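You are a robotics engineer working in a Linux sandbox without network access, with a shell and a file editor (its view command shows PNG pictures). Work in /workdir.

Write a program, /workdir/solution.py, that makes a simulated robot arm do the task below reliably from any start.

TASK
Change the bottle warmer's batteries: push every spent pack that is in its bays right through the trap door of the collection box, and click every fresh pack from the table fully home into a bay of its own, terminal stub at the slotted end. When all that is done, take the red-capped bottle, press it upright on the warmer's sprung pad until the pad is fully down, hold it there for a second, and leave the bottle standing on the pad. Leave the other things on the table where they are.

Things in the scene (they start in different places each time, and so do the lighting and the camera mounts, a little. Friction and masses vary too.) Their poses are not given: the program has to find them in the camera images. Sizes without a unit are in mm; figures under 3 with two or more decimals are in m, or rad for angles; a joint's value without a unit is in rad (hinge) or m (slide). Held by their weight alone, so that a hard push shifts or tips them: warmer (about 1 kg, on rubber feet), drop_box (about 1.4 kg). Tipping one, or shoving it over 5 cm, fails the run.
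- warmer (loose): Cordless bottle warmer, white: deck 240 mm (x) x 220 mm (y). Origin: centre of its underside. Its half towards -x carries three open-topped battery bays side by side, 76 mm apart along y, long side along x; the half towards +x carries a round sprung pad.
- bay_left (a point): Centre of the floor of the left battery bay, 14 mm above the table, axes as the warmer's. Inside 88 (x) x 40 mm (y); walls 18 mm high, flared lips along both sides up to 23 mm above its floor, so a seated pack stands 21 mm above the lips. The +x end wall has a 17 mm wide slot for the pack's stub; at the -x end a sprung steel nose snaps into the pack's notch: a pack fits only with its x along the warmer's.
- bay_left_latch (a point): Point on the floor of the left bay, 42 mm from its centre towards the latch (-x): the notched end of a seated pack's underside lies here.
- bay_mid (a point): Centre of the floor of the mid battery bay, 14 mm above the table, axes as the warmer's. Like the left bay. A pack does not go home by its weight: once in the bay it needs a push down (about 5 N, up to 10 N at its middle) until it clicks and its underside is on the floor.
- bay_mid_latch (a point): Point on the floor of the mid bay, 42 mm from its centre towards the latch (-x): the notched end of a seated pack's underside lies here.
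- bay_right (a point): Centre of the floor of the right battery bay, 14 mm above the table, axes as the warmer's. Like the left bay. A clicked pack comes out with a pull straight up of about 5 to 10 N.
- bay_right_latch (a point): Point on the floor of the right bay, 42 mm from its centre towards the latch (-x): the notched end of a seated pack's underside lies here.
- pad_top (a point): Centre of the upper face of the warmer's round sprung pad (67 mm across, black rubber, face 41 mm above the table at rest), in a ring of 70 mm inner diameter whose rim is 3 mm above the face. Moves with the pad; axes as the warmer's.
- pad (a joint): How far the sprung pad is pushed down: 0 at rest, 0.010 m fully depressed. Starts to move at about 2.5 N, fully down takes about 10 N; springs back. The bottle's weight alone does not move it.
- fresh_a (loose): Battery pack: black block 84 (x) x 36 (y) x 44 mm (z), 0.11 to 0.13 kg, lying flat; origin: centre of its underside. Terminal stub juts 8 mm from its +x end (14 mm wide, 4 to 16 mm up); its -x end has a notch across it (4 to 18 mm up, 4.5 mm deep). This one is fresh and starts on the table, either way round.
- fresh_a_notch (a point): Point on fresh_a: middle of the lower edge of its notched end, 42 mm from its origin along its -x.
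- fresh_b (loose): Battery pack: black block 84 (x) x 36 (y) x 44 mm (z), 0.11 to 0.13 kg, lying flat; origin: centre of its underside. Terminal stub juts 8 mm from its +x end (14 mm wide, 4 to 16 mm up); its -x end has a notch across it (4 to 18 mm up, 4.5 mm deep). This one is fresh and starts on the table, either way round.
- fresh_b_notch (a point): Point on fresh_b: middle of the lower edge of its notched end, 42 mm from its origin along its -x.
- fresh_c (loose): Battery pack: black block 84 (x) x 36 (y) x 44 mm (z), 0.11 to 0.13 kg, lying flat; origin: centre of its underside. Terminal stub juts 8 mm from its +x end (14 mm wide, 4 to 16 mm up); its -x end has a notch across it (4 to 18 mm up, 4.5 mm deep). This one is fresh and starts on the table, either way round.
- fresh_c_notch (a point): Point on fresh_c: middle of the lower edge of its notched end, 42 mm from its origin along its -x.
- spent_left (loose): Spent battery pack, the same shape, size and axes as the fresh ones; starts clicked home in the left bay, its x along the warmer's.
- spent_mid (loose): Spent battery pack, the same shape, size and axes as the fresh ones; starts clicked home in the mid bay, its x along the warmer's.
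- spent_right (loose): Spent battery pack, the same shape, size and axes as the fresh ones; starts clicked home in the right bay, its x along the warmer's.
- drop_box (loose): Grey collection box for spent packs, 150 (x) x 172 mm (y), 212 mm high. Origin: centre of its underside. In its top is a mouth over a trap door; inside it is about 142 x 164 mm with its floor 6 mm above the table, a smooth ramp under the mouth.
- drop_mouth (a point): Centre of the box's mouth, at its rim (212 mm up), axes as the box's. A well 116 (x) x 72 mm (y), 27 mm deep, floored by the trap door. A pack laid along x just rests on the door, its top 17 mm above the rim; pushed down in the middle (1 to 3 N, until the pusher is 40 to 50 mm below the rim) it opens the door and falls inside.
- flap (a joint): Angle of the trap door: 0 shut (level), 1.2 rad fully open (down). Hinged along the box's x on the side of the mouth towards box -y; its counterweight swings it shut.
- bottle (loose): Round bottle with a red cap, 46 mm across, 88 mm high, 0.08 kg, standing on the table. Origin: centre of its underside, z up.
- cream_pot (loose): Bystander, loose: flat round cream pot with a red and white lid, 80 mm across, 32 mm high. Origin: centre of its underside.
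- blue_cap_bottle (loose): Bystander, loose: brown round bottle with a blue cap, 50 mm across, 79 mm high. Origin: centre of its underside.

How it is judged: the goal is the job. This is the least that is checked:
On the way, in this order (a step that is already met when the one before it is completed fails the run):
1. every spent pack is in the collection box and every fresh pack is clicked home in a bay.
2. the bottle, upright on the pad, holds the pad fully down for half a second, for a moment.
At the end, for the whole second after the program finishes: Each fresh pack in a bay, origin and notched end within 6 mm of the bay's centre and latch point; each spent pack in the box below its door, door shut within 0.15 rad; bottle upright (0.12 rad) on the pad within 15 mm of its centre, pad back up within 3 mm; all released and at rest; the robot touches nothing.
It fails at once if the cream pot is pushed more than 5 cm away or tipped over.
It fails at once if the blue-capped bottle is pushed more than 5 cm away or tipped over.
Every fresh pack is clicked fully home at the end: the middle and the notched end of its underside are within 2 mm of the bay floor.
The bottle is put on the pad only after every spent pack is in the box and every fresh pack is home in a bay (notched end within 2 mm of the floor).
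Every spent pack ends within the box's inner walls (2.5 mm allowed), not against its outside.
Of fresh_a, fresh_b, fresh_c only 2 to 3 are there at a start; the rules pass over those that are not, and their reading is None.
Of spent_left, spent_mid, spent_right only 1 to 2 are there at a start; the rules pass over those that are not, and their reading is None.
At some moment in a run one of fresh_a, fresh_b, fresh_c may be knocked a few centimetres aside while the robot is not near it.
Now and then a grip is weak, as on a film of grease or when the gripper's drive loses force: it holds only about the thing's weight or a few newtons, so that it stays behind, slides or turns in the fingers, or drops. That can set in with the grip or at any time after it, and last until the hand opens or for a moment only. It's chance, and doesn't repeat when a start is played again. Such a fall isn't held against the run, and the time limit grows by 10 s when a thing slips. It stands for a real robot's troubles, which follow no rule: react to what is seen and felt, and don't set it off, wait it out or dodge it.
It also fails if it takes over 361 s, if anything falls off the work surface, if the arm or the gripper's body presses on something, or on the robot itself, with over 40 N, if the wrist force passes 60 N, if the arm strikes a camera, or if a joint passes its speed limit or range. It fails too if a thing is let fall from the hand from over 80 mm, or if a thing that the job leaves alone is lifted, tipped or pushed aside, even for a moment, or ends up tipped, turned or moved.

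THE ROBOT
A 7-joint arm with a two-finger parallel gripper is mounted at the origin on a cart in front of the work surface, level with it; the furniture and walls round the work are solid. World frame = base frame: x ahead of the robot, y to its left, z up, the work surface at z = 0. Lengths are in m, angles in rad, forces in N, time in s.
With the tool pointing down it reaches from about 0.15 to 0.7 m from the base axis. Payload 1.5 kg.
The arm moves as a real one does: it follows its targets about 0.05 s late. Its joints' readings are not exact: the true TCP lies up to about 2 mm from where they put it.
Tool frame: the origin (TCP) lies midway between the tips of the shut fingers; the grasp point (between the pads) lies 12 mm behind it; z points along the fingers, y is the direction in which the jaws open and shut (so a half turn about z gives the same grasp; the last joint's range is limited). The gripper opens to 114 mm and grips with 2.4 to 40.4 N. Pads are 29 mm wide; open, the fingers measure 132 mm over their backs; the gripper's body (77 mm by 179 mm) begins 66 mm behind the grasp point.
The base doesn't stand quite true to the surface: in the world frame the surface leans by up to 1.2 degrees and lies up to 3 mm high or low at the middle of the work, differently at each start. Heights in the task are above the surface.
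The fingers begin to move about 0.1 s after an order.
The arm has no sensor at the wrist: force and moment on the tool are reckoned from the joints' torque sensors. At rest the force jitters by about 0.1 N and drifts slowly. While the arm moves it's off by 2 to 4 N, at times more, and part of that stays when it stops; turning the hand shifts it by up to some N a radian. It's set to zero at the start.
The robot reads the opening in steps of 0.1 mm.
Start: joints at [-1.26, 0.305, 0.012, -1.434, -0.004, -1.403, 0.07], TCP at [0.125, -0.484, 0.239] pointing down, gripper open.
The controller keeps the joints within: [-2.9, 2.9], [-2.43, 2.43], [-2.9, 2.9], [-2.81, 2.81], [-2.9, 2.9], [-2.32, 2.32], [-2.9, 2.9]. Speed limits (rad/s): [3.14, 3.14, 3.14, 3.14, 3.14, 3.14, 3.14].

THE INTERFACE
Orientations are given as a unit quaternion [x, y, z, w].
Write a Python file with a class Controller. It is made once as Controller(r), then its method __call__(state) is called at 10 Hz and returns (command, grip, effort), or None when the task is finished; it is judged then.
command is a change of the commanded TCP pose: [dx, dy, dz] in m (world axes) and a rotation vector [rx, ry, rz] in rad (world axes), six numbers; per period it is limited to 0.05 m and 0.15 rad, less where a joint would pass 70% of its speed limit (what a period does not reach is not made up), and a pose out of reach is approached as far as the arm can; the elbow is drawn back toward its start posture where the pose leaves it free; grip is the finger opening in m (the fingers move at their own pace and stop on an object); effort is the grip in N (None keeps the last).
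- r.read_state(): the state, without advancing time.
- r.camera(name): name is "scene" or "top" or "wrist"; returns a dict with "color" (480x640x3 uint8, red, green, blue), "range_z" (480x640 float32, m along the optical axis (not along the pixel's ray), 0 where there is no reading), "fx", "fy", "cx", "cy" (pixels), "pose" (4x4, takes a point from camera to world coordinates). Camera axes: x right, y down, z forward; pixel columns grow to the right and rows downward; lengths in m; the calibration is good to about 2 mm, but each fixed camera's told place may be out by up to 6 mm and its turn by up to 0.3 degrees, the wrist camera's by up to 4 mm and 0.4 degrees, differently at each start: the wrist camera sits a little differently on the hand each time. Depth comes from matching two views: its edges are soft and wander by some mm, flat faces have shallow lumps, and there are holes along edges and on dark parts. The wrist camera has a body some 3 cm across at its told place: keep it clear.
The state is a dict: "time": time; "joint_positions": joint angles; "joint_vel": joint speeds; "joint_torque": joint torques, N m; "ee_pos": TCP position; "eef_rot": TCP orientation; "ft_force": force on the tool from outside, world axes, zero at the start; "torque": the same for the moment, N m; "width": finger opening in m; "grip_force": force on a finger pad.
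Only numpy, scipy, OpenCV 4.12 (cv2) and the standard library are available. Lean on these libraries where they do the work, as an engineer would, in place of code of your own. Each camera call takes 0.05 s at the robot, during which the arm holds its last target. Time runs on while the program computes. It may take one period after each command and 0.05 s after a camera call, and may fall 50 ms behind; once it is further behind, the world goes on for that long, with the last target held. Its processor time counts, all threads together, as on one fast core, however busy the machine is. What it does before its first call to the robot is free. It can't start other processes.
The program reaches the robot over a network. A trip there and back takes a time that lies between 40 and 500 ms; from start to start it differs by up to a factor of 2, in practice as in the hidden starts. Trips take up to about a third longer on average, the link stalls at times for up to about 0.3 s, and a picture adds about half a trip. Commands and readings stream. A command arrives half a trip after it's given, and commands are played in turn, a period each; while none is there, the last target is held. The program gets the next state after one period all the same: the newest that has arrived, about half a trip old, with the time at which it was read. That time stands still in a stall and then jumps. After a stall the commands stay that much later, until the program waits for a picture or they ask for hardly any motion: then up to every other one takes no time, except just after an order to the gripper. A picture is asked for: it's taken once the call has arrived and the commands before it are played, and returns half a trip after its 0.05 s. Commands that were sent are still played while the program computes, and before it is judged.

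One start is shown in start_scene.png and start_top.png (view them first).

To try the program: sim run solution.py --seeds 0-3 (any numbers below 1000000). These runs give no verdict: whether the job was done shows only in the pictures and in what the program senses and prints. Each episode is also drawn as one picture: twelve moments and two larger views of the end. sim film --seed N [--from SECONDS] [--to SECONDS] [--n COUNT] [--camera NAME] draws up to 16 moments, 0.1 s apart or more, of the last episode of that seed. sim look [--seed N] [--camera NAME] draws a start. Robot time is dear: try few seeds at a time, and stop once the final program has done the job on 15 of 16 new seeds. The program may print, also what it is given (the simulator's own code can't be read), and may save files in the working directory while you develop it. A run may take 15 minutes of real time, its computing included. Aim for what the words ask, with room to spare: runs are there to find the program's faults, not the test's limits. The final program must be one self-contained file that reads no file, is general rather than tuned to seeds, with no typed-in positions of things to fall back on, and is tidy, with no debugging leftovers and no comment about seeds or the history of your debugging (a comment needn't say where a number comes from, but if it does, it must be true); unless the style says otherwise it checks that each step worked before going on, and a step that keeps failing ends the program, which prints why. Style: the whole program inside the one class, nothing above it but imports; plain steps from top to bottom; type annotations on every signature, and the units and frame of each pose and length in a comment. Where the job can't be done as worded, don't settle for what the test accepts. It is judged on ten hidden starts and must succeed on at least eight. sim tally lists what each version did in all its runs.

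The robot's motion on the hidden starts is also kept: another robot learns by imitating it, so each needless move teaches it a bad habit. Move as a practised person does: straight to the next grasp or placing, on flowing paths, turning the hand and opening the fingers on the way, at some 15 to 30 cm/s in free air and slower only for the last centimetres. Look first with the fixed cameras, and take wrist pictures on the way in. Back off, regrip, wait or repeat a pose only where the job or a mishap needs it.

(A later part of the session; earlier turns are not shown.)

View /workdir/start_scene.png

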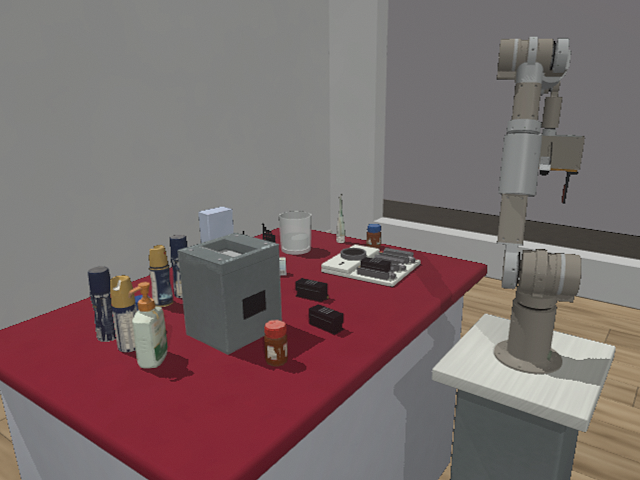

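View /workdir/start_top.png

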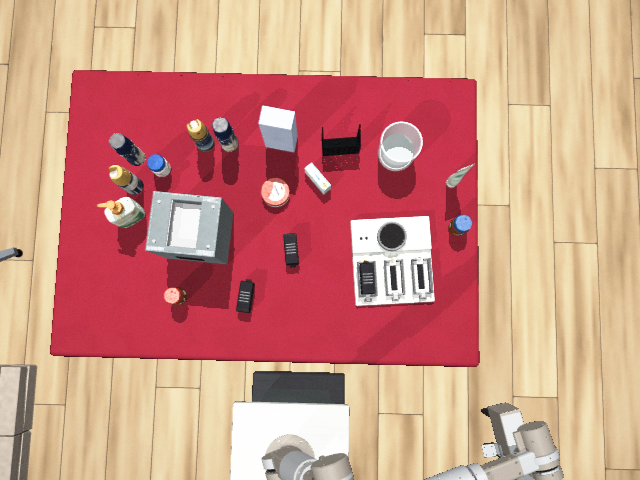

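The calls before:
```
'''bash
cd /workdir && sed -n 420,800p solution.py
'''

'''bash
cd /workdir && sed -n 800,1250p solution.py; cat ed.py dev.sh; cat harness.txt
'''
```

```text
        """The TCP pose that the last joint allows and that needs least turning."""
        return min(options, key=lambda tcp: (not self.last_joint_allows(tcp), self.turn_to(tcp)))

    def span(self, item: Item, tcp: np.ndarray) -> float:
        """The item's size in m between the jaws at the TCP pose `tcp`."""
        x, y, z = np.abs(tcp[:3, 1] @ item.pose[:3, :3])
        if item is self.bottle:
            return self.BOTTLE[2 if z > 0.7 else 0]
        return self.PACK[int(np.argmax((x, y, z)))]

    def opening_for(self, item: Item, tcp: np.ndarray) -> float:
        """The finger opening in m with which to come in to an item at the TCP pose `tcp`."""
        return min(self.span(item, tcp) + 0.032, self.OPEN)

    def nearest(self, items: list[Item]) -> Item:
        return min(items, key=lambda item: self.distance(item.pose, self.commanded()))

    def new_item(self, name: str, pose: np.ndarray, size: tuple = PACK,
                 bay: int | None = None) -> Item:
        """The record kept of a pack or the bottle."""
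        return SimpleNamespace(
            name=name, pose=pose, size=size,
            bay=bay,  # the bay that it is clicked into
            in_hand=None,  # its pose in the tool frame while it is held
            surroundings=np.zeros((0, 3)),  # points seen round it: m, world frame
            on_table=True,  # it rests flat on the table, any way up
            ready=True,  # it can be used as it lies
            certain=True,  # it is clear which way round it is
            snags=0)  # how often it has caught on a bay

    # ------------------------------------------------------------------ moving

    def travel(self, goal: np.ndarray, opening: float | None = None,
               then: Iterable[tuple[np.ndarray, float]] = ()) -> Steps:
        """Rise clear, take the tautest path over the obstacles to the TCP pose `goal`,
        and run on into the legs `then`; an empty hand goes to `opening` m on the way."""
        obstacles, hand = self.obstacles(self.held, 0.02), self.hand_points()
        start, legs = self.commanded(), []
        if self.clearance(start, hand, obstacles) < 0.0:
            legs.append((self.raised(start, 0.022), 1.5 * self.SLOW))
            start = self.raised(start, max(0.05, 0.015 - self.headroom(start, self.held, 0.02)))
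            legs.append((start, self.NEAR))
        shares = np.linspace(0.0, 1.0, 21)
        first, last = self.to_coords(start), self.to_coords(goal)
        line = first + shares[:, None] * (last - first)
        if np.linalg.norm(last[:2] - first[:2]) > 0.10 or abs(last[5] - first[5]) > 0.6:
            for point in line[2:-2]:
                point[2] += max(0.025 - self.clearance(self.to_pose(point), hand, obstacles), 0.0)
        outline = np.vstack([np.column_stack([shares, line[:, 2]]), [[0.0, -1.0], [1.0, -1.0]]])
        bends = sorted(i for i in ConvexHull(outline).vertices if 0 < i < len(line))
        legs += [(self.to_pose(line[i]), self.FAST) for i in bends]
        yield from self.follow(*legs, *then, opening=None if opening is None else (opening, start))

    def follow(self, *legs: tuple[np.ndarray, float],
               opening: tuple[float, np.ndarray] | None = None) -> Steps:
        """Move through legs (TCP pose, speed in m/s), rounding corners and speed changes.

        `opening` is a finger opening in m and the TCP pose from whose height it applies.
        """
        knots, times = [self.target], [0.0]
        for tcp, speed in legs:
            knots.append(self.to_coords(self.within_reach(tcp)))
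            step = knots[-1] - knots[-2]
            times.append(times[-1] + max(np.linalg.norm(step[:3]) / speed,
                                         np.linalg.norm(step[3:]) / self.TURN_RATE, 1e-3))
        blend = np.clip(2.2 * max(speed for _, speed in legs) + 0.1, 0.2, 0.7)  # s
        periods = int(np.ceil((times[-1] + blend) / self.PERIOD - 0.5))
        lags, weights = np.linspace(0.0, blend, 15), signal.windows.hann(15)
        for period in range(1, periods + 1):
            moments = period / periods * (times[-1] + blend) - lags
            point = np.array([np.average(np.interp(moments, times, column), weights=weights)
                              for column in np.transpose(knots)])
            if opening is not None and point[2] > opening[1][2, 3] - 0.01:
                self.opening = opening[0]
            yield from self.send(point)
            if np.linalg.norm(self.state["ft_force"]) > 25.0 and period > 5:
                yield from self.wait(3)
                self.target = self.to_coords(self.measured())
                yield from self.send(self.target + (0.0, 0.0, 0.01, 0.0, 0.0, 0.0))
                raise self.Mishap("the hand has run into something")

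    def press(self, goal: np.ndarray, force: float, lead: float = 0.008) -> Steps:
        """Go down to the TCP pose `goal`, or until `force` N pushes back.

        The command stays within `lead` m of the arm, which bounds the force however
        late the readings come.
        """
        start, end = self.target, self.to_coords(self.within_reach(goal))
        unloaded = self.state["ft_force"][2]  # N
        for _ in range(60):
            if self.state["ft_force"][2] - unloaded > force or self.target[2] <= end[2] + 1e-6:
                break
            z = max(self.target[2] - 0.4 * lead, self.state["ee_pos"][2] - lead, end[2])  # m
            share = (start[2] - min(z, self.target[2])) / (start[2] - end[2])
            yield from self.send(start + share * (end - start))

    def release(self, extra: float) -> Steps:
        """Open the fingers by `extra` m and wait until they have let go."""
        self.held = None
        self.opening = min(self.state["width"] + extra, 0.114)
        yield from self.wait_until(lambda: self.state["width"] > self.opening - 0.7 * extra)

    def shut_fingers(self) -> Steps:
        """Shut the empty fingers far enough to push with while they finish shutting."""
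        self.opening = 0.0
        yield from self.wait_until(lambda: self.state["width"] < 0.065)

    def settle(self, tolerance: float) -> Steps:
        """Let the arm come within `tolerance` m of its command. If it comes to rest
        further off, the command's running sum is wrong and is set to where the arm is."""
        self.state = self.r.read_state()
        places = {}  # m, by the time of the reading
        for _ in range(15):
            places[self.state["time"]] = self.state["ee_pos"]
            if np.linalg.norm(self.state["ee_pos"] - self.target[:3]) < tolerance:
                return
            if len(places) >= 3 and np.ptp(list(places.values())[-3:], axis=0).max() < 0.0003:
                break
            yield from self.wait(1)
        self.target = self.to_coords(self.measured())

    def wait(self, periods: int) -> Steps:
        for _ in range(periods):
            yield from self.send(self.target)

    def wait_until(self, condition: Callable[[], bool]) -> Steps:
        """Hold still until `condition` is met, but for 1.5 s at most."""
        for _ in range(15):
            if condition():
                return
            yield from self.wait(1)

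    def send(self, point: np.ndarray) -> Steps:
        """Command the TCP to `point` (see to_coords) for one period."""
        turn = self.to_pose(point)[:3, :3] @ self.commanded()[:3, :3].T
        command = np.concatenate([point[:3] - self.target[:3],
                                  Rotation.from_matrix(turn).as_rotvec()])
        self.target = point
        yield command
        self.check_grip()

    def check_grip(self) -> None:
        """Notice the fingers closing on air, and note where the item was lost."""
        if self.held is not None and self.state["width"] < self.held_width - 0.012:
            x, y, _ = self.state["ee_pos"]
            below = self.obstacles(self.held)[tuple(self.cells(self.state["ee_pos"]))]  # m
            self.held.pose = self.on_table(x, y, self.target[5] + np.pi / 2, below)
            self.held, self.opening = None, self.held_width
            raise self.Mishap("it has slipped from the fingers")

    def commanded(self) -> np.ndarray:
        return self.to_pose(self.target)

    def measured(self) -> np.ndarray:
        return self.pose(*self.state["ee_pos"],
                         *Rotation.from_quat(self.state["eef_rot"]).as_rotvec())

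    def to_coords(self, tcp: np.ndarray) -> np.ndarray:
        """A TCP pose as x, y, z (m), tilt about x and y, and yaw (rad), all world frame.

        The yaw is within a half turn of the arm's bearing, as the last joint is.
        """
        tilt = Rotation.align_vectors(tcp[:3, 2], (0.0, 0.0, -1.0))[0]
        x_axis = tilt.inv().apply(tcp[:3, 0])
        bearing = np.arctan2(tcp[1, 3], tcp[0, 3])
        yaw = bearing + (np.arctan2(x_axis[1], x_axis[0]) - bearing + np.pi) % (2 * np.pi) - np.pi
        return np.array([*tcp[:3, 3], *tilt.as_rotvec()[:2], yaw])

    def to_pose(self, point: np.ndarray) -> np.ndarray:
        """The inverse of to_coords."""
        return self.pose(*point[:5]) @ self.pose(rz=point[5]) @ np.diag([1.0, -1.0, -1.0, 1.0])

    def turn_to(self, tcp: np.ndarray) -> float:
        """How far the hand has to turn to the TCP pose `tcp`, in rad."""
        return float(np.linalg.norm((self.to_coords(tcp) - self.target)[3:]))

    def last_joint_allows(self, tcp: np.ndarray) -> bool:
        return abs(self.to_coords(tcp)[5] - np.arctan2(tcp[1, 3], tcp[0, 3])) < 2.6

    def stretch(self, tcp: np.ndarray) -> float:
        """The distance from shoulder to wrist at the TCP pose `tcp`, in m."""
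        return float(np.linalg.norm(tcp[:3, 3] - self.WRIST_TO_TCP * tcp[:3, 2] - self.SHOULDER))

    def within_reach(self, tcp: np.ndarray) -> np.ndarray:
        """The TCP pose `tcp`, slanted outward as far as its reach needs."""
        axis = np.array([tcp[1, 3], -tcp[0, 3], 0.0]) / np.linalg.norm(tcp[:2, 3])
        nudge, tcp = Rotation.from_rotvec(0.005 * axis).as_matrix(), tcp.copy()
        for _ in range(80):
            if self.stretch(tcp) <= self.STRETCH:
                break
            tcp[:3, :3] = nudge @ tcp[:3, :3]
        return tcp

    # ------------------------------------------------------------------ keeping clear

    def obstacles(self, skip: Item | None, margin: float = 0.0) -> np.ndarray:
        """The height map in m with the box and every item but `skip`, widened by `margin` m."""
        heights = self.ground.copy()
        items = [*self.spent, *self.fresh, *self.installed, self.bottle]
        blocks = [(item.pose, item.size) for item in items if item is not skip]
        for pose, size in blocks + [(self.box, self.BOX)]:
            corners = self.transform(pose, self.corners(size))
            outline = cv2.convexHull(self.cells(corners)[:, ::-1].copy())
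            cv2.fillConvexPoly(heights, outline, float(self.height_of(corners).max()))
        return cv2.dilate(heights, np.ones((1 + 2 * round(margin / self.MAP_CELL),) * 2))

    def hand_points(self, fingers: bool = True, load: bool = True,
                    opening: float = OPEN) -> np.ndarray:
        """Points in m, tool frame, on the hand's body, its camera and the wrist, and if asked
        on the fingers (`opening` m apart) and on the held item."""
        blocks = [((-0.039, -0.090, -0.170), (0.039, 0.090, -0.078)),
                  ((0.058, -0.005, -0.182), (0.095, 0.035, -0.145)),
                  ((-0.045, -0.045, -0.370), (0.045, 0.045, -0.170))]
        if fingers:
            blocks.append(((-0.015, -opening / 2 - 0.01, -0.078), (0.015, opening / 2 + 0.01, 0.0)))
        points = [np.mgrid[x0:x1:6j, y0:y1:13j, z0:z1:6j].reshape(3, -1).T
                  for (x0, y0, z0), (x1, y1, z1) in blocks]
        if load and self.held is not None:
            points.append(self.transform(self.held.in_hand, self.corners(self.held.size)))
        return np.vstack(points)

    def headroom(self, tcp: np.ndarray, item: Item | None, margin: float) -> float:
        """The clearance in m of the hand's body at a TCP pose, keeping `margin` m aside."""
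        body = self.hand_points(fingers=False, load=False)
        return self.clearance(tcp, body, self.obstacles(item, margin))

    def has_room(self, tcp: np.ndarray, item: Item) -> bool:
        """Whether the hand fits round `item` at the TCP pose `tcp`: its body by the map, and
        its fingers by the last close look at the item, or by the map if the item is in hand."""
        opening = self.opening_for(item, tcp)
        if self.held is not None:
            hand = self.hand_points(load=False, opening=opening)
            return self.clearance(tcp, hand, self.obstacles(item, 0.01)) > 0.003
        x, y, z = self.transform(np.linalg.inv(tcp), item.surroundings).T  # m, tool frame
        in_the_way = (np.abs(x) < 0.016) & (np.abs(np.abs(y) - opening / 2 - 0.006) < 0.006) & (z < -0.001)
        return in_the_way.sum() < 15 and self.headroom(tcp, item, 0.005) > 0.0

    def is_free(self, tcp: np.ndarray, item: Item) -> bool:
        """Whether the arm can take a slanted TCP pose at `item`, and the hand has room."""
        outward = tcp[:2, 2] @ tcp[:2, 3] / np.linalg.norm(tcp[:2, 3])
        return (abs(outward) < 0.45 and self.stretch(tcp) < self.STRETCH
                and self.last_joint_allows(tcp) and self.has_room(tcp, item))

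    def clearance(self, tcp: np.ndarray, points: np.ndarray, obstacles: np.ndarray) -> float:
        """The least height in m of tool-frame `points` above `obstacles` at a TCP pose."""
        points = self.transform(tcp, points)
        return float((self.height_of(points) - obstacles[tuple(self.cells(points).T)]).min())

    def cells(self, points: np.ndarray) -> np.ndarray:
        """The height map's cells under world points."""
        cells = np.round((points[..., :2] - self.MAP_CORNER) / self.MAP_CELL)
        return np.clip(cells, 0, np.subtract(self.MAP_SHAPE, 1)).astype(np.int32)

    # ------------------------------------------------------------------ seeing

    def calibrate_wrist_camera(self) -> None:
        """Correct the wrist camera's told place by where it sees the open fingers."""
        shot = self.r.camera("wrist")
        told = np.linalg.inv(self.measured()) @ shot["pose"]  # camera pose, tool frame
        x, y, z = self.cloud(shot, told)[shot["range_z"] > 0].T  # m, tool frame
        half = self.state["width"] / 2
        pads = (np.abs(x) < 0.006) & (np.abs(z + 0.028) < 0.013)
        off_y = np.mean([np.median(y[pads & (np.abs(y - side) < 0.008)]) for side in (-half, half)])
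        depth = np.abs(y - off_y) - half  # m, into a finger from its pad's face
        fronts = (np.abs(depth - 0.007) < 0.002) & (np.abs(x - 0.014) < 0.009)
        off_x = np.median(x[fronts & (np.abs(z + 0.055) < 0.015)]) - 0.0143
        pad_tops = (np.abs(depth - 0.0015) < 0.0008) & (np.abs(x - off_x) < 0.008)
        off_z = np.median(z[pad_tops & (np.abs(z + 0.049) < 0.008)]) + 0.049
        error = np.array([off_x, off_y, off_z])  # m, tool frame
        if not np.all(np.abs(error) < 0.008):
            raise self.Failure("the wrist camera does not see the fingers")
        self.told_mount, self.mount = told, self.pose(*-error) @ told

    def survey(self) -> None:
        """Find everything roughly with the top camera, and map what must be kept clear of."""
        view = self.snap("top")
        table = view.points[view.seen & view.red & (np.abs(view.height) < 0.01)]
        on_table = np.zeros(self.MAP_SHAPE, np.uint8)
        cv2.fillConvexPoly(on_table, cv2.convexHull(self.cells(table)[:, ::-1].copy()), 1)
        self.from_edge = ndimage.distance_transform_edt(on_table) * self.MAP_CELL  # m
        view.seen &= on_table[tuple(np.moveaxis(self.cells(view.points), -1, 0))] > 0
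        middle, yaws = self.pose(*table.mean(axis=0)), np.radians(np.arange(-90, 90, 4))

        deck = ~view.red & (view.height > 0.005) & (view.height < 0.065)
        warmer, warmer_fit = self.locate(view, deck, self.WARMER, middle, 0.8, yaws, 0.006)
        # The box stands with its x away from the robot.
        lid = np.abs(view.height - self.BOX[2]) < 0.012
        self.box, box_fit = self.locate(view, lid, self.BOX, middle, 0.8, yaws, 0.005, self.MOUTH)
        if min(warmer_fit, box_fit) < 0.4:
            raise self.Failure("the warmer and the box are not both in sight")
        # The deck is higher on the pad's half.
        self.warmer = max((warmer @ self.pose(rz=turn * np.pi / 2) for turn in range(4)),
                          key=lambda pose: np.percentile(
                              self.surface(view, pose @ self.pose(x=0.075), 0.035, 0.1), 15))
        self.warmer_is_current = False

        self.installed, self.fresh = [], []
        self.spent = [self.new_item("spent pack", self.bay_pose(bay), bay=bay) for bay in range(3)
                      if np.median(self.surface(view, self.bay_pose(bay), 0.03, 0.01)) > 0.025]
        loose = np.abs(view.height - self.PACK[2]) < 0.014
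        loose &= ~self.over(view.points, self.warmer, self.WARMER, 0.01)
        while True:
            pose, fit = self.locate(view, loose, self.PACK, middle, 0.8, yaws, 0.004)
            if fit < 0.65:
                break
            if np.median(view.green[loose & self.over(view.points, pose, self.PACK)]) < 165:
                self.fresh.append(self.new_item("fresh pack", pose))
            loose &= ~self.over(view.points, pose, self.PACK, 0.008)
        cap = (np.abs(view.height - self.BOTTLE[2]) < 0.012) & (view.redness > 25)
        pose, fit = self.locate(view, cap, self.CAP, middle, 0.8, [0.0], 0.004)
        if fit < 0.5 or len(self.fresh) not in (2, 3) or len(self.spent) not in (1, 2):
            raise self.Failure("the bottle and the packs are not all in sight")
        self.bottle = self.new_item("bottle", pose, self.BOTTLE)

        fixed = view.seen & (view.height > 0.022) & (view.height < 0.4)
        fixed &= ~self.over(view.points, self.box, self.BOX, 0.015)
        fixed &= ~self.over(view.points, self.bottle.pose, self.BOTTLE, 0.012)
        for pack in self.fresh:
            fixed &= ~self.over(view.points, pack.pose, self.PACK, 0.015)
        heights = np.where(self.over(view.points, self.warmer, self.WARMER, 0.01),
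                           self.WARMER_TOP, view.height)
        fixed |= view.seen & self.over(view.points, self.warmer, self.WARMER)
        self.ground = np.zeros(self.MAP_SHAPE, np.float32)
        np.maximum.at(self.ground, tuple(self.cells(view.points[fixed]).T), heights[fixed])

    def measure_box(self, view: View) -> None:
        """Refine the box's pose by the outline of its lid and mouth."""
        lid = np.abs(view.height - self.BOX[2]) < 0.008
        yaws = self.yaw_of(self.box) + np.radians(np.arange(-6, 6.1, 1.0))
        box, fit = self.locate(view, lid, self.BOX, self.box, 0.03, yaws, 0.0015, self.MOUTH)
        if fit < 0.3:
            raise self.Mishap("the box cannot be made out")
        lid = self.surface(view, box @ self.pose(z=self.BOX[2]), 0.07, 0.08)
        self.box = box @ self.pose(z=np.median(lid[np.abs(lid) < 0.008]))

    def door_is_clear(self, view: View) -> bool:
        """Whether the trap door is shut, with nothing on it or on the lid."""
        lid = self.box @ self.pose(z=self.BOX[2])
        on_lid = self.surface(view, lid, 0.075, 0.086)  # m above the rim
        on_door = self.surface(view, lid, 0.042, 0.022) + self.MOUTH[2]  # m above the shut door
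        return (len(on_door) > 200 and np.percentile(np.abs(on_door), 85) < 0.006
                and np.mean(on_lid > 0.010) < 0.02)

    def measure_warmer(self, view: View) -> bool:
        """Refine the warmer's pose by its outline, then by sharp edges in the picture: the
        black strips on the bays' floors and the inside of the pad's ring. True if they fit."""
        deck = ~view.red & (view.height > 0.008)
        yaws = self.yaw_of(self.warmer) + np.radians(np.arange(-6, 6.1, 1.0))
        rough, fit = self.locate(view, deck, self.WARMER, self.warmer, 0.03, yaws, 0.002)
        if fit < 0.2:
            raise self.Mishap("the warmer cannot be made out")
        edges = [self.outline((0.070, 0.018), np.add(bay, (0.0, 0.0, 0.0006))) for bay in self.BAYS]
        angles = np.linspace(0.0, 2 * np.pi, 40, endpoint=False)
        spokes = np.column_stack([np.cos(angles), np.sin(angles), 0 * angles])
        edges.append(np.hstack([0.035 * spokes + self.PAD + (0.0, 0.0, 0.003), spokes]))
        edges, image = np.vstack(edges), np.log(view.green + 8.0)
        before = self.on_table(*self.warmer[:2, 3], self.yaw_of(self.warmer))
        fine, matched = max((self.fit_edges(view, image, guess, edges, edges[:, 2] + 0.010)
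                             for guess in (rough, before)), key=lambda result: result[1])
        self.warmer_is_current = matched >= 35
        if self.warmer_is_current:
            self.warmer = fine
        else:
            self.warmer = before if self.distance(before, rough) < 0.006 else rough
        return self.warmer_is_current

    def gap_under(self, view: View, bay: int) -> float:
        """How far the higher end of a pack stands above its seat in m; nan if it is astray."""
        top = self.bay_pose(bay) @ self.pose(z=self.PACK[2])
        ends = [top @ self.pose(x=x) for x in (-0.027, 0.027)]
        seen = [self.surface(view, end, 0.009, 0.011, hand_too=True) for end in ends]
        seen = [heights[heights < 0.03] for heights in seen]
        if min(map(len, seen)) < 50 or max(np.ptp(np.percentile(s, (10, 90))) for s in seen) > 0.006:
            return np.nan
        rear, front = (np.median(s) + self.height_of(end[:3, 3]) - 0.058
                       for s, end in zip(seen, ends))
        return float((rear + front) / 2 + abs(rear - front) * 0.042 / 0.054)

    def find_pack(self, view: View, pack: Item, radius: float) -> bool:
        """Look for a pack within `radius` m of where it was, and update it."""
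        loose = view.height > 0.028
```

```text
        loose = view.height > 0.028
        loose &= ~self.over(view.points, self.bottle.pose, self.BOTTLE, 0.015)
        length, width, tall = self.PACK
        flat = self.upper_face(view, loose, pack, self.PACK, radius)
        on_end = self.upper_face(view, loose & (view.height > 0.07), pack, (tall, width, length), radius)
        if flat is None and on_end is None:
            return False
        pack.ready, pack.certain = False, True
        if on_end is not None and (flat is None or on_end.fit > flat.fit):
            # It stands on its notched end, with the stub on top, nearer the underside.
            pack.on_table = on_end.height < length + 0.011
            top = self.on_table(*on_end.pose[:2, 3], self.yaw_of(on_end.pose),
                                length if pack.on_table else on_end.height)
            ends = [np.mean(self.surface(view, top @ self.pose(x=x), 0.006, 0.007)) for x in (-0.012, 0.012)]
            up = top[:3, 0] * np.sign(ends[0] - ends[1])
            pack.pose = self.frame(top[:3, 3], top[:3, 2], up) @ self.pose(x=-length / 2, z=-tall / 2)
            return True
        top = flat.pose
        pack.pose = top @ self.pose(z=-tall)
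        pack.on_table = top[2, 2] > np.cos(0.12) and flat.height < tall + 0.004
        if pack.on_table and view.tcp is not None:
            self.orient_pack(view, pack, self.on_table(*top[:2, 3], self.yaw_of(top)), flat.height)
        if any(pack is other for other in self.spent):
            pack.ready = pack.certain = True  # it may go into the box on any long side
        return True

    def orient_pack(self, view: View, pack: Item, base: np.ndarray, height: float) -> None:
        """Tell by its stub which way round and up a pack is that lies at the pose `base`."""
        on_side = height < (self.PACK[1] + self.PACK[2]) / 2
        length, width, height = np.take(self.PACK, (0, 2, 1) if on_side else (0, 1, 2))
        edges = self.outline((length, width), (0.0, 0.0, height - 0.0033))  # below the bevel
        camera = np.linalg.inv(base) @ view.camera[:, 3]
        # A side that faces the camera meets the table's red at its foot.
        edges[np.sum((camera[:3] - edges[:, :3]) * edges[:, 3:], axis=1) > 0, 2] = 0.0
        edges = edges[(edges[:, 3] == 0) | (np.abs(edges[:, 1]) > 0.009) | on_side]
        image = np.log(np.maximum(view.redness, 0.0) + 20.0)
        base, _ = self.fit_edges(view, image, base, edges, height + 0.01)

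        body = self.silhouette(view, base, self.corners((length, width, height)))
        body = cv2.dilate(body.astype(np.uint8), np.ones((3, 3))) > 0
        stub = self.corners((0.008, 0.014, 0.012)) + (0.046, 0.0, 0.004)  # m, pack frame
        scored = []
        for roll in (-np.pi / 2, np.pi / 2) if on_side else (0.0, np.pi):
            for yaw in (0.0, np.pi):
                pose = base @ self.pose(z=height / 2, rz=yaw) @ self.pose(rx=roll)
                pose = pose @ self.pose(z=-self.PACK[2] / 2)
                # Pixels at this stub's height speak for it, bare table speaks against it.
                heights = view.height[self.silhouette(view, pose, stub) & ~body & view.seen]
                stub_top = self.height_of(self.transform(pose, stub)).max()  # m
                score = np.sum(np.abs(heights - stub_top) < 0.005) - np.sum(heights < 0.006)
                scored.append((score, pose))
        scored.sort(key=lambda entry: -entry[0])
        pack.pose = scored[0][1]
        pack.ready = pack.pose[2, 2] > 0.7
        pack.certain = scored[0][0] - scored[1][0] > 50

    def find_bottle(self, view: View, bottle: Item, radius: float) -> bool:
        """Look for the bottle within `radius` m of where it was, and update it."""
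        loose = view.height > 0.028
        face = self.upper_face(view, loose & (view.height > 0.08), bottle, self.CAP, radius)
        if face is not None and face.pose[2, 2] > np.cos(0.35):
            top, height = face.pose, face.height
            cap = view.points[loose & view.seen & (np.abs(view.height - height) < 0.004)
                              & self.over(view.points, top, self.BOTTLE, 0.005)]
            (x, y), _ = cv2.minEnclosingCircle(cap[:, :2].astype(np.float32))
            bottle.pose, bottle.ready = self.on_table(x, y, 0.0, height - self.BOTTLE[2]), True
            return True
        face = self.upper_face(view, loose, bottle, (self.BOTTLE[2], 0.040, 0.028), radius)
        if face is None:
            return False
        top, height = face.pose, face.height
        level = self.on_table(*top[:2, 3], self.yaw_of(top), height - 0.021)
        ends = [level @ self.pose(rz=turn) for turn in (0.0, np.pi)]
        capward = max(ends, key=lambda end: np.mean(view.redness[
            loose & self.over(view.points, end @ self.pose(x=0.035), (0.014, 0.024))]))
        bottle.pose = self.frame(level[:3, 3], capward[:3, 1], capward[:3, 0])
        bottle.pose = bottle.pose @ self.pose(z=-self.BOTTLE[2] / 2)
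        bottle.on_table, bottle.ready = height < self.BOTTLE[0] + 0.004, False
        return True

    def upper_face(self, view: View, loose: np.ndarray, item: Item, size: tuple,
                   radius: float) -> SimpleNamespace | None:
        """The `pose`, `height` (m) and `fit` of the top of a block of `size` near `item`,
        among the `loose` pixels that neither the map nor another item accounts for."""
        cells = tuple(np.moveaxis(self.cells(view.points), -1, 0))
        known = ndimage.maximum_filter(self.ground, 5)[cells]  # m
        lowest = np.where(known > 0.0, known + 0.012, 0.0)  # m
        lowest[self.over(view.points, self.warmer, self.WARMER, 0.03)] = 0.0
        lowest[self.over(view.points, self.warmer, self.WARMER, 0.004)] = self.WARMER_TOP + 0.003
        lowest[self.over(view.points, self.box, self.BOX, 0.008)] = self.BOX[2] + 0.005
        loose = loose & (self.from_edge[cells] > 0) & (view.height > lowest)
        loose &= view.height < np.maximum(lowest, self.WARMER_TOP) + 0.10
        for other in [*self.spent, *self.fresh, *self.installed]:
            if other is not item:
                loose &= ~(self.over(view.points, other.pose, self.PACK, 0.004)
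                           & (view.height < self.height_of(other.pose[:3, 3]) + 0.05))
        cell = 0.002 if view.tcp is not None and radius < 0.2 else 0.004  # m
        yaws = np.radians(np.arange(-90, 90, 4)) if size[0] != size[1] else [0.0]
        base, fit = self.locate(view, loose, size, item.pose, radius, yaws, cell)
        if fit < (0.65 if view.tcp is None else 0.55):
            return None
        face = view.points[loose & view.seen & self.over(view.points, base, size, -0.007)]
        slope_x, slope_y, offset = self.fit_plane(face)
        x, y = base[:2, 3]
        normal = np.array([-slope_x, -slope_y, 1.0])
        along = base[:3, 0] - (0.0, 0.0, base[:3, 0] @ normal)
        top = self.frame((x, y, slope_x * x + slope_y * y + offset), along, normal)
        return SimpleNamespace(pose=top, height=float(self.height_of(top[:3, 3])), fit=fit)

    def measure_held_pack(self, view: View) -> np.ndarray:
        """The held pack's pose in the tool frame: it can slide and roll between the pads."""
        points = self.transform(np.linalg.inv(view.tcp), view.points[view.valid][::3])
        points = points[(np.abs(points) < (0.04, 0.03, 0.045)).all(axis=1)]
        centre = self.held.in_hand @ self.pose(z=self.PACK[2] / 2)
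        half = np.divide(self.PACK[1:], 2)

        def moved(slip: np.ndarray) -> np.ndarray:  # along y, along z (m), roll (rad)
            return centre @ self.pose(y=slip[0], z=slip[1], rx=slip[2])

        def off_surface(slip: np.ndarray, points: np.ndarray) -> np.ndarray:  # m
            local = self.transform(np.linalg.inv(moved(slip)), points)[:, 1:]
            return (np.abs(local) - half).max(axis=1)

        if len(points) < 300:
            raise self.Mishap("it cannot be made out in the fingers")
        slip = np.zeros(3)
        for loss, scale in (("soft_l1", 0.002), ("cauchy", 0.0005)):
            slip = optimize.least_squares(off_surface, slip, args=(points,), loss=loss,
                                          f_scale=scale, x_scale=(0.001, 0.001, 0.03)).x
        return moved(slip) @ self.pose(z=-self.PACK[2] / 2)

    def measure_held_bottle(self, view: View) -> np.ndarray:
        """The held bottle's pose in the tool frame, from the top of its cap."""
        points = self.transform(np.linalg.inv(view.tcp), view.points[view.valid])
        points = points[(np.abs(points) < (0.045, 0.018, 0.06)).all(axis=1)]
        face = points[points[:, 2] < np.percentile(points[:, 2], 5) + 0.012]
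        plane = self.fit_plane(face[np.abs(face[:, 0] - np.median(face[:, 0])) < 0.010])
        cap = points[np.abs(points[:, :2] @ plane[:2] + plane[2] - points[:, 2]) < 0.0015]
        x = np.mean(np.percentile(cap[:, 0], (2, 98)))  # m
        top = self.frame((x, 0.0, plane[0] * x + plane[2]), (0.0, 1.0, 0.0), (plane[0], 0.0, -1.0))
        return top @ self.pose(z=-self.BOTTLE[2])

    def snap(self, name: str) -> View:
        """Take a picture. Its `points` are in m, world frame, and `seen` leaves out the hand."""
        shot = self.r.camera(name)
        view = SimpleNamespace(shot=shot, camera=shot["pose"], tcp=None, valid=shot["range_z"] > 0)
        if name == "wrist":
            view.tcp = shot["pose"] @ np.linalg.inv(self.told_mount)
            view.camera = view.tcp @ self.mount
        view.points = self.cloud(shot, view.camera)
        view.hand = np.zeros_like(view.valid)
        if name == "wrist":
            beyond = (view.points - view.tcp[:3, 3]) @ view.tcp[:3, 2]  # m, past the fingertips
            near = view.valid & (beyond < self.hand_points()[:, 2].max() + 0.006)
            view.hand = cv2.dilate(near.astype(np.uint8), np.ones((11, 11))) > 0
        view.seen = view.valid & ~view.hand
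        red, view.green, _ = cv2.split(shot["color"].astype(np.float32))
        view.redness = red - view.green
        # Glare tints dark things red, but far less than the table, even in shadow.
        view.red = (red > 2.1 * view.green) & (view.redness > 25)
        if view.red.any():
            view.red &= view.redness > 0.33 * np.median(view.redness[view.red][::11])
        table = view.points[view.seen & view.red][::11]
        table = table[np.abs(self.height_of(table)) < 0.025]
        plane = self.fit_plane(table) if len(table) > 1500 else self.table
        if name == "wrist" or not self.table.any():
            self.table = plane
        else:  # the wrist camera knows the table better
            slope_x, slope_y, offset = (self.table - plane).tolist()
            view.points[..., 2] += view.points[..., :2] @ (slope_x, slope_y) + offset
        view.height = self.height_of(view.points)
        return view

    def locate(self, view: View, inside: np.ndarray, size: tuple, near: np.ndarray,
               radius: float, yaws: Iterable[float], cell: float,
               hole: tuple | None = None) -> tuple[np.ndarray, float]:
        """Match a block of `size` (less a `hole`) to the `inside` pixels, seen from above.

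        Searches within `radius` of the pose `near` in cells of `cell`, all in m. Gives
        the pose on the table and the fit, which is 1 at best.
        """
        every = np.s_[::2, ::2] if view.tcp is not None else np.s_[:, :]
        points, inside = (array[every][view.seen[every]] for array in (view.points, inside))
        # A ray that ends below the block's top shows free space where it passes that height.
        eye, heights = view.camera[:3, 3], self.height_of(points)
        back = np.maximum(size[2] - heights, 0.0) / (self.height_of(eye) - heights) * ~inside
        points = points[:, :2] + back[:, None] * (eye[:2] - points[:, :2])
        span = int((np.hypot(*size[:2]) / 2 + 0.012) / cell)  # cells
        found = points[inside]
        found = found[np.abs(found - near[:2, 3]).max(axis=1) < radius + span * cell]
        if len(found) < 30:
            return near, 0.0
        low = np.maximum(found.min(axis=0), near[:2, 3] - radius) - span * cell
        high = np.minimum(found.max(axis=0), near[:2, 3] + radius) + span * cell
        shape = np.maximum(((high - low) / cell).astype(int) + 1, 2 * span + 1)
        cells = np.round((points - low) / cell).astype(int)
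        within = ((cells >= 0) & (cells < shape)).all(axis=1)
        index = np.ravel_multi_index(cells[within].T, shape)
        votes = np.bincount(index, 2.0 * inside[within] - 1.0, shape.prod())
        votes = votes / np.maximum(np.bincount(index, minlength=shape.prod()), 1)
        votes = votes.reshape(shape).astype(np.float32)

        x, y = np.mgrid[-span:span + 1, -span:span + 1] * cell
        best = (near, 0.0)
        for yaw in yaws:
            along = np.abs(x * np.cos(yaw) + y * np.sin(yaw))
            aside = np.abs(y * np.cos(yaw) - x * np.sin(yaw))
            beyond = np.maximum(along - size[0] / 2, aside - size[1] / 2)  # m
            if hole is not None:
                beyond = np.maximum(beyond, np.minimum(hole[0] / 2 - along, hole[1] / 2 - aside))
            template = (np.clip(-beyond / cell, -1, 1) * (beyond < 0.010)).astype(np.float32)
            scores = cv2.matchTemplate(votes, template, cv2.TM_CCORR) / np.abs(template).sum()
            _, score, _, (column, row) = cv2.minMaxLoc(scores)
            if score > best[1]:
                best = (self.on_table(*(low + np.add((row, column), span) * cell), yaw), score)
        return best

    def fit_edges(self, view: View, image: np.ndarray, pose: np.ndarray, edges: np.ndarray,
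                  ceiling: np.ndarray | float) -> tuple[np.ndarray, int]:
        """Slide and turn `pose` until its edges lie where `image` brightens outward.

        An edge is a point in m and its outward direction, in the frame of `pose`. It is
        hidden by anything higher than `ceiling` m. Also gives the number that matched.
        """
        image = cv2.GaussianBlur(image, (0, 0), 0.8)
        cover = cv2.dilate(np.where(view.valid, view.height, 0.0).astype(np.float32), np.ones((5, 5)))
        cover[view.hand] = 1.0
        points, outward = edges[:, :3], edges[:, 3:]
        levers = np.column_stack([outward[:, :2], np.cross(points, outward)[:, 2]])
        matched = 0
        for reach in (0.008, 0.004, 0.0015):  # m
            offsets = np.arange(-reach, reach + 1e-9, 0.0001)
            probes = self.project(view, pose, points[:, None] + offsets[:, None] * outward[:, None])
            probes = np.moveaxis(probes[..., ::-1], -1, 0)
            rise = np.gradient(ndimage.map_coordinates(image, probes, order=1), axis=1)
            rise = ndimage.gaussian_filter1d(rise, 3.0, axis=1)
            peak = rise.argmax(axis=1)
            hidden = ndimage.map_coordinates(cover, probes[:, np.arange(len(peak)), peak],
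                                             order=0, cval=1.0) > ceiling
            good = ~hidden & (rise.max(axis=1) > 0.025) & (peak > 0) & (peak < len(offsets) - 1)
            if good.sum() < 10:
                return pose, 0
            gaps = offsets[peak[good]]
            fit = optimize.least_squares(
                lambda move: np.append(levers[good] @ move - gaps, move * (0.05, 0.05, 0.005)),
                np.zeros(3), loss="cauchy", f_scale=reach / 5, x_scale=(0.001, 0.001, 0.01))
            pose = pose @ self.pose(x=fit.x[0], y=fit.x[1], rz=fit.x[2])
            matched = int(np.sum(np.abs(fit.fun[:-3]) < 0.0006))
        return pose, matched

    def surface(self, view: View, pose: np.ndarray, half_x: float, half_y: float,
                hand_too: bool = False) -> np.ndarray:
        """The z in m, in the frame of `pose`, of what is seen over a patch round its origin."""
        patch = self.over(view.points, pose, (2 * half_x, 2 * half_y))
        points = view.points[patch & (view.valid if hand_too else view.seen)]
        return self.transform(np.linalg.inv(pose), points)[:, 2]

    def silhouette(self, view: View, pose: np.ndarray, corners: np.ndarray) -> np.ndarray:
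        """The pixels covered by a convex body with `corners` in m in the frame of `pose`."""
        mask = np.zeros(view.valid.shape, np.uint8)
        pixels = np.round(16 * self.project(view, pose, corners)).astype(np.int32)
        return cv2.fillConvexPoly(mask, cv2.convexHull(pixels), 1, shift=4) > 0

    def project(self, view: View, pose: np.ndarray, points: np.ndarray) -> np.ndarray:
        """The pixel column and row of points given in m in the frame of `pose`."""
        shot, points = view.shot, self.transform(np.linalg.inv(view.camera) @ pose, points)
        focal, centre = (shot["fx"], shot["fy"]), (shot["cx"], shot["cy"])
        return points[..., :2] / points[..., 2:] * focal + centre

    def cloud(self, shot: dict, camera: np.ndarray) -> np.ndarray:
        """Every pixel's point in m, in the frame in which the camera's pose is `camera`."""
        depth = shot["range_z"]
        rows, columns = np.indices(depth.shape, np.float32)
        points = cv2.merge([((columns - shot["cx"]) / shot["fx"] * depth).astype(np.float32),
                            ((rows - shot["cy"]) / shot["fy"] * depth).astype(np.float32), depth])
        return cv2.transform(points, camera[:3])

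    # ------------------------------------------------------------------ geometry

    def bay_pose(self, bay: int) -> np.ndarray:
        return self.warmer @ self.pose(*self.BAYS[bay])

    def on_table(self, x: float, y: float, yaw: float, height: float = 0.0) -> np.ndarray:
        """The pose square to the table at world x, y and `height` above it, all in m."""
        along = (np.cos(yaw), np.sin(yaw), self.table @ (np.cos(yaw), np.sin(yaw), 0.0))
        return self.frame((x, y, self.table @ (x, y, 1.0) + height), along, (*-self.table[:2], 1.0))

    def height_of(self, points: np.ndarray) -> np.ndarray:
        """The height of world points above the table, in m."""
        slope_x, slope_y, offset = self.table.tolist()
        return points[..., 2] - slope_x * points[..., 0] - slope_y * points[..., 1] - offset

    def over(self, points: np.ndarray, pose: np.ndarray, size: tuple,
             margin: float = 0.0) -> np.ndarray:
        """Which world points lie over the footprint `size` at `pose`, widened by `margin` m."""
        local = np.abs(cv2.transform(points, np.linalg.inv(pose)[:2]))
        return (local[..., 0] < size[0] / 2 + margin) & (local[..., 1] < size[1] / 2 + margin)

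    @staticmethod
    def pose(x: float = 0.0, y: float = 0.0, z: float = 0.0,
             rx: float = 0.0, ry: float = 0.0, rz: float = 0.0) -> np.ndarray:
        """The pose with a position in m and a rotation vector in rad."""
        matrix = np.eye(4)
        matrix[:3, :3] = cv2.Rodrigues(np.array([rx, ry, rz], float))[0]
        matrix[:3, 3] = x, y, z
        return matrix

    @staticmethod
    def frame(origin: Iterable[float], along: Iterable[float], up: Iterable[float]) -> np.ndarray:
        """The pose at `origin` (m) with z along `up` and x as near as can be to `along`."""
        matrix = np.eye(4)
        axes = np.column_stack([np.cross(np.cross(up, along), up), np.cross(up, along), up])
        matrix[:3, :3], matrix[:3, 3] = axes / np.linalg.norm(axes, axis=0), origin
        return matrix

    @staticmethod
    def raised(pose: np.ndarray, rise: float) -> np.ndarray:
        """`pose` moved `rise` m up the world's z."""
        pose = pose.copy()
        pose[2, 3] += rise
        return pose

    @staticmethod
    def transform(pose: np.ndarray, points: np.ndarray) -> np.ndarray:
        return points @ pose[:3, :3].T + pose[:3, 3]

    @staticmethod
    def distance(first: np.ndarray, second: np.ndarray) -> float:
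        """The level distance between two poses, in m."""
        return float(np.linalg.norm(first[:2, 3] - second[:2, 3]))

    @staticmethod
    def yaw_of(pose: np.ndarray) -> float:
        return float(np.arctan2(pose[1, 0], pose[0, 0]))

    @staticmethod
    def corners(size: tuple) -> np.ndarray:
        """The corners of a block of `size` in m, about the centre of its underside."""
        return np.array([(x, y, z) for x in (-0.5, 0.5) for y in (-0.5, 0.5) for z in (0, 1)]) * size

    @staticmethod
    def outline(size: tuple, centre: Iterable[float]) -> np.ndarray:
        """Edges (point in m, outward direction) round a level rectangle of `size`."""
        x, y = size[0] / 2, size[1] / 2
        edges = [(t, side * y, 0, 0, side, 0) for side in (-1, 1) for t in np.linspace(-x, x, 18)[1:-1]]
        edges += [(side * x, t, 0, side, 0, 0) for side in (-1, 1) for t in np.linspace(-y, y, 14)[2:-2]]
        return np.array(edges, float) + (*centre, 0, 0, 0)

    @staticmethod
    def fit_plane(points: np.ndarray) -> np.ndarray:
        """The plane z = plane @ (x, y, 1) through most of the points, in m."""
        terms = np.column_stack([points[:, :2], np.ones(len(points))])
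        keep = np.ones(len(points), bool)
        for _ in range(5):
            plane = np.linalg.lstsq(terms[keep], points[keep, 2], rcond=None)[0]
            misses = np.abs(terms @ plane - points[:, 2])
            keep = misses <= 3.0 * np.median(misses)
        return plane
s=open('solution.py').read()
def rep(a,b,n=1):
    global s
    assert s.count(a)>=1,a
    if n==1: assert s.count(a)==1,a
    s=s.replace(a,b)
def between(a,b): 
    i=s.index(a); return s[i:s.index(b,i)]
def save(): open('solution.py','w').write(s)
#!/bin/bash
# usage: dev.sh seeds [verbose] [extra]
(cat solution.py harness.txt; echo "VERBOSE=${2:-0}"; [ -n "$3" ] && cat $3) > dev.py
sim run dev.py --seeds $1


import pickle, traceback, time as _time
Base = Controller
def _f(T): return '%s %s'%((T[:3,3]*1e3).round(1),Rotation.from_matrix(T[:3,:3]).as_euler('xyz',degrees=True).round(1))
class Controller(Base):
    def __init__(s,r):
        super().__init__(r); s.log=[]; s.shots=[]; s.key=None; s.notes=[]
        np.set_printoptions(suppress=True,linewidth=200)
    def note(s,*a):
        s.notes.append('%.1f '%s.state['time']+' '.join(map(str,a)))
        if VERBOSE: print(s.notes[-1])
    def __call__(s,st):
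        if s.key is None: s.key='k'; s.first=st
        try: out=super().__call__(st)
        except Exception: print(traceback.format_exc()); out=None
        s.log.append(dict(st,cmd=s.target.copy(),g=s.opening,held=s.held is not None))
        if out is not None: out=s.inject(out)
        if out is None:
            s.key='%.4f'%s.shots[0]['shot']['pose'][0,3]; print('key',s.key)
            pickle.dump(dict(log=s.log,mount=s.mount,told=s.told_mount,n=len(s.shots)),open('/workdir/data/run_%s.pkl'%s.key,'wb'))
            for i,x in enumerate(s.shots[:30]): pickle.dump(x,open('/workdir/data/shot_%s_%d.pkl'%(s.key,i),'wb'))
            open('/workdir/data/run_%s.txt'%s.key,'w').write('\n'.join(s.notes)+'\n')
        return out
    def inject(s,out): return out
    def snap(s,n):
        v=super().snap(n); s.shots.append(dict(shot=v.shot,name=n,t=s.state['time'],held=s.held is not None,warmer=getattr(s,'warmer',None),box=getattr(s,'box',None))); return v
    def survey(s):
        super().survey(); s.note('mount',((s.told_mount-s.mount)[:3,3]*1e3).round(1),'spent',[p.bay for p in s.spent],'fresh',len(s.fresh),'W',_f(s.warmer),'B',_f(s.box))
    def fit_edges(s,*a):
        x=super().fit_edges(*a); s.note('edges',_f(x[0]),x[1]); return x
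    def measure_box(s,v): super().measure_box(v); s.note('box',_f(s.box),s.fits[-1])
    def measure_held_pack(s,v):
        x=super().measure_held_pack(v); s.note('inhand',_f(x),'exp',_f(s.held.in_hand)); return x
    def measure_held_bottle(s,v):
        x=super().measure_held_bottle(v); s.note('inhand',_f(x),'exp',_f(s.held.in_hand)); return x
    def gap_under(s,*a):
        x=super().gap_under(*a); s.note('gap %.2f'%(x*1e3)); return x
    def find_pack(s,v,p,r):
        x=super().find_pack(v,p,r); s.note('pack',x,r,_f(p.pose),p.on_table,p.ready,p.certain,s.fits[-2:]); return x
    def find_bottle(s,v,p,r):
        x=super().find_bottle(v,p,r); s.note('bottle',x,r,_f(p.pose),p.on_table,p.ready,s.fits[-1]); return x
    def press(s,goal,*a,**k):
        n=len(s.log); yield from super().press(goal,*a,**k)
        if len(s.log)==n: return
        F=np.array([l['ft_force'] for l in s.log[n:]]); e=[((l['ee_pos']-l['cmd'][:3])[:2]*1e3).round(1) for l in s.log[n:]]
        s.note('press short %.1f'%((s.state['ee_pos'][2]-goal[2,3])*1e3),'Fz',F[:,2].round().astype(int).tolist(),'Fxy',abs(F[:,:2]).max(0).round(1),'lat',e[min(3,len(e)-1)])
    def grasp(s,item,tcp):
        s.note('grasp',item.name,_f(tcp)); yield from super().grasp(item,tcp); s.grasped=getattr(s,'grasped',[])+[(item.name,s.state['time'])]
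    def settle(s,tol):
        t=s.target.copy(); t0=s.state['time']; yield from super().settle(tol); d=(s.target-t)[:3]*1e3
        s.note('settle',len([l for l in s.log if l['time']>t0]),d.round(1))
    def door_is_clear(s,v):
        x=super().door_is_clear(v); d=s.surface(v,s.box@s.pose(z=.185),.042,.022); s.note('door',x,len(d),(np.percentile(d,[5,15,50,85,95])*1e3).round(1)); return x
    def locate(s,*a):
        x=super().locate(*a); s.fits=getattr(s,'fits',[])+[round(x[1],2)]
        if VERBOSE>1: s.note('fit',round(x[1],2))
        return x
```

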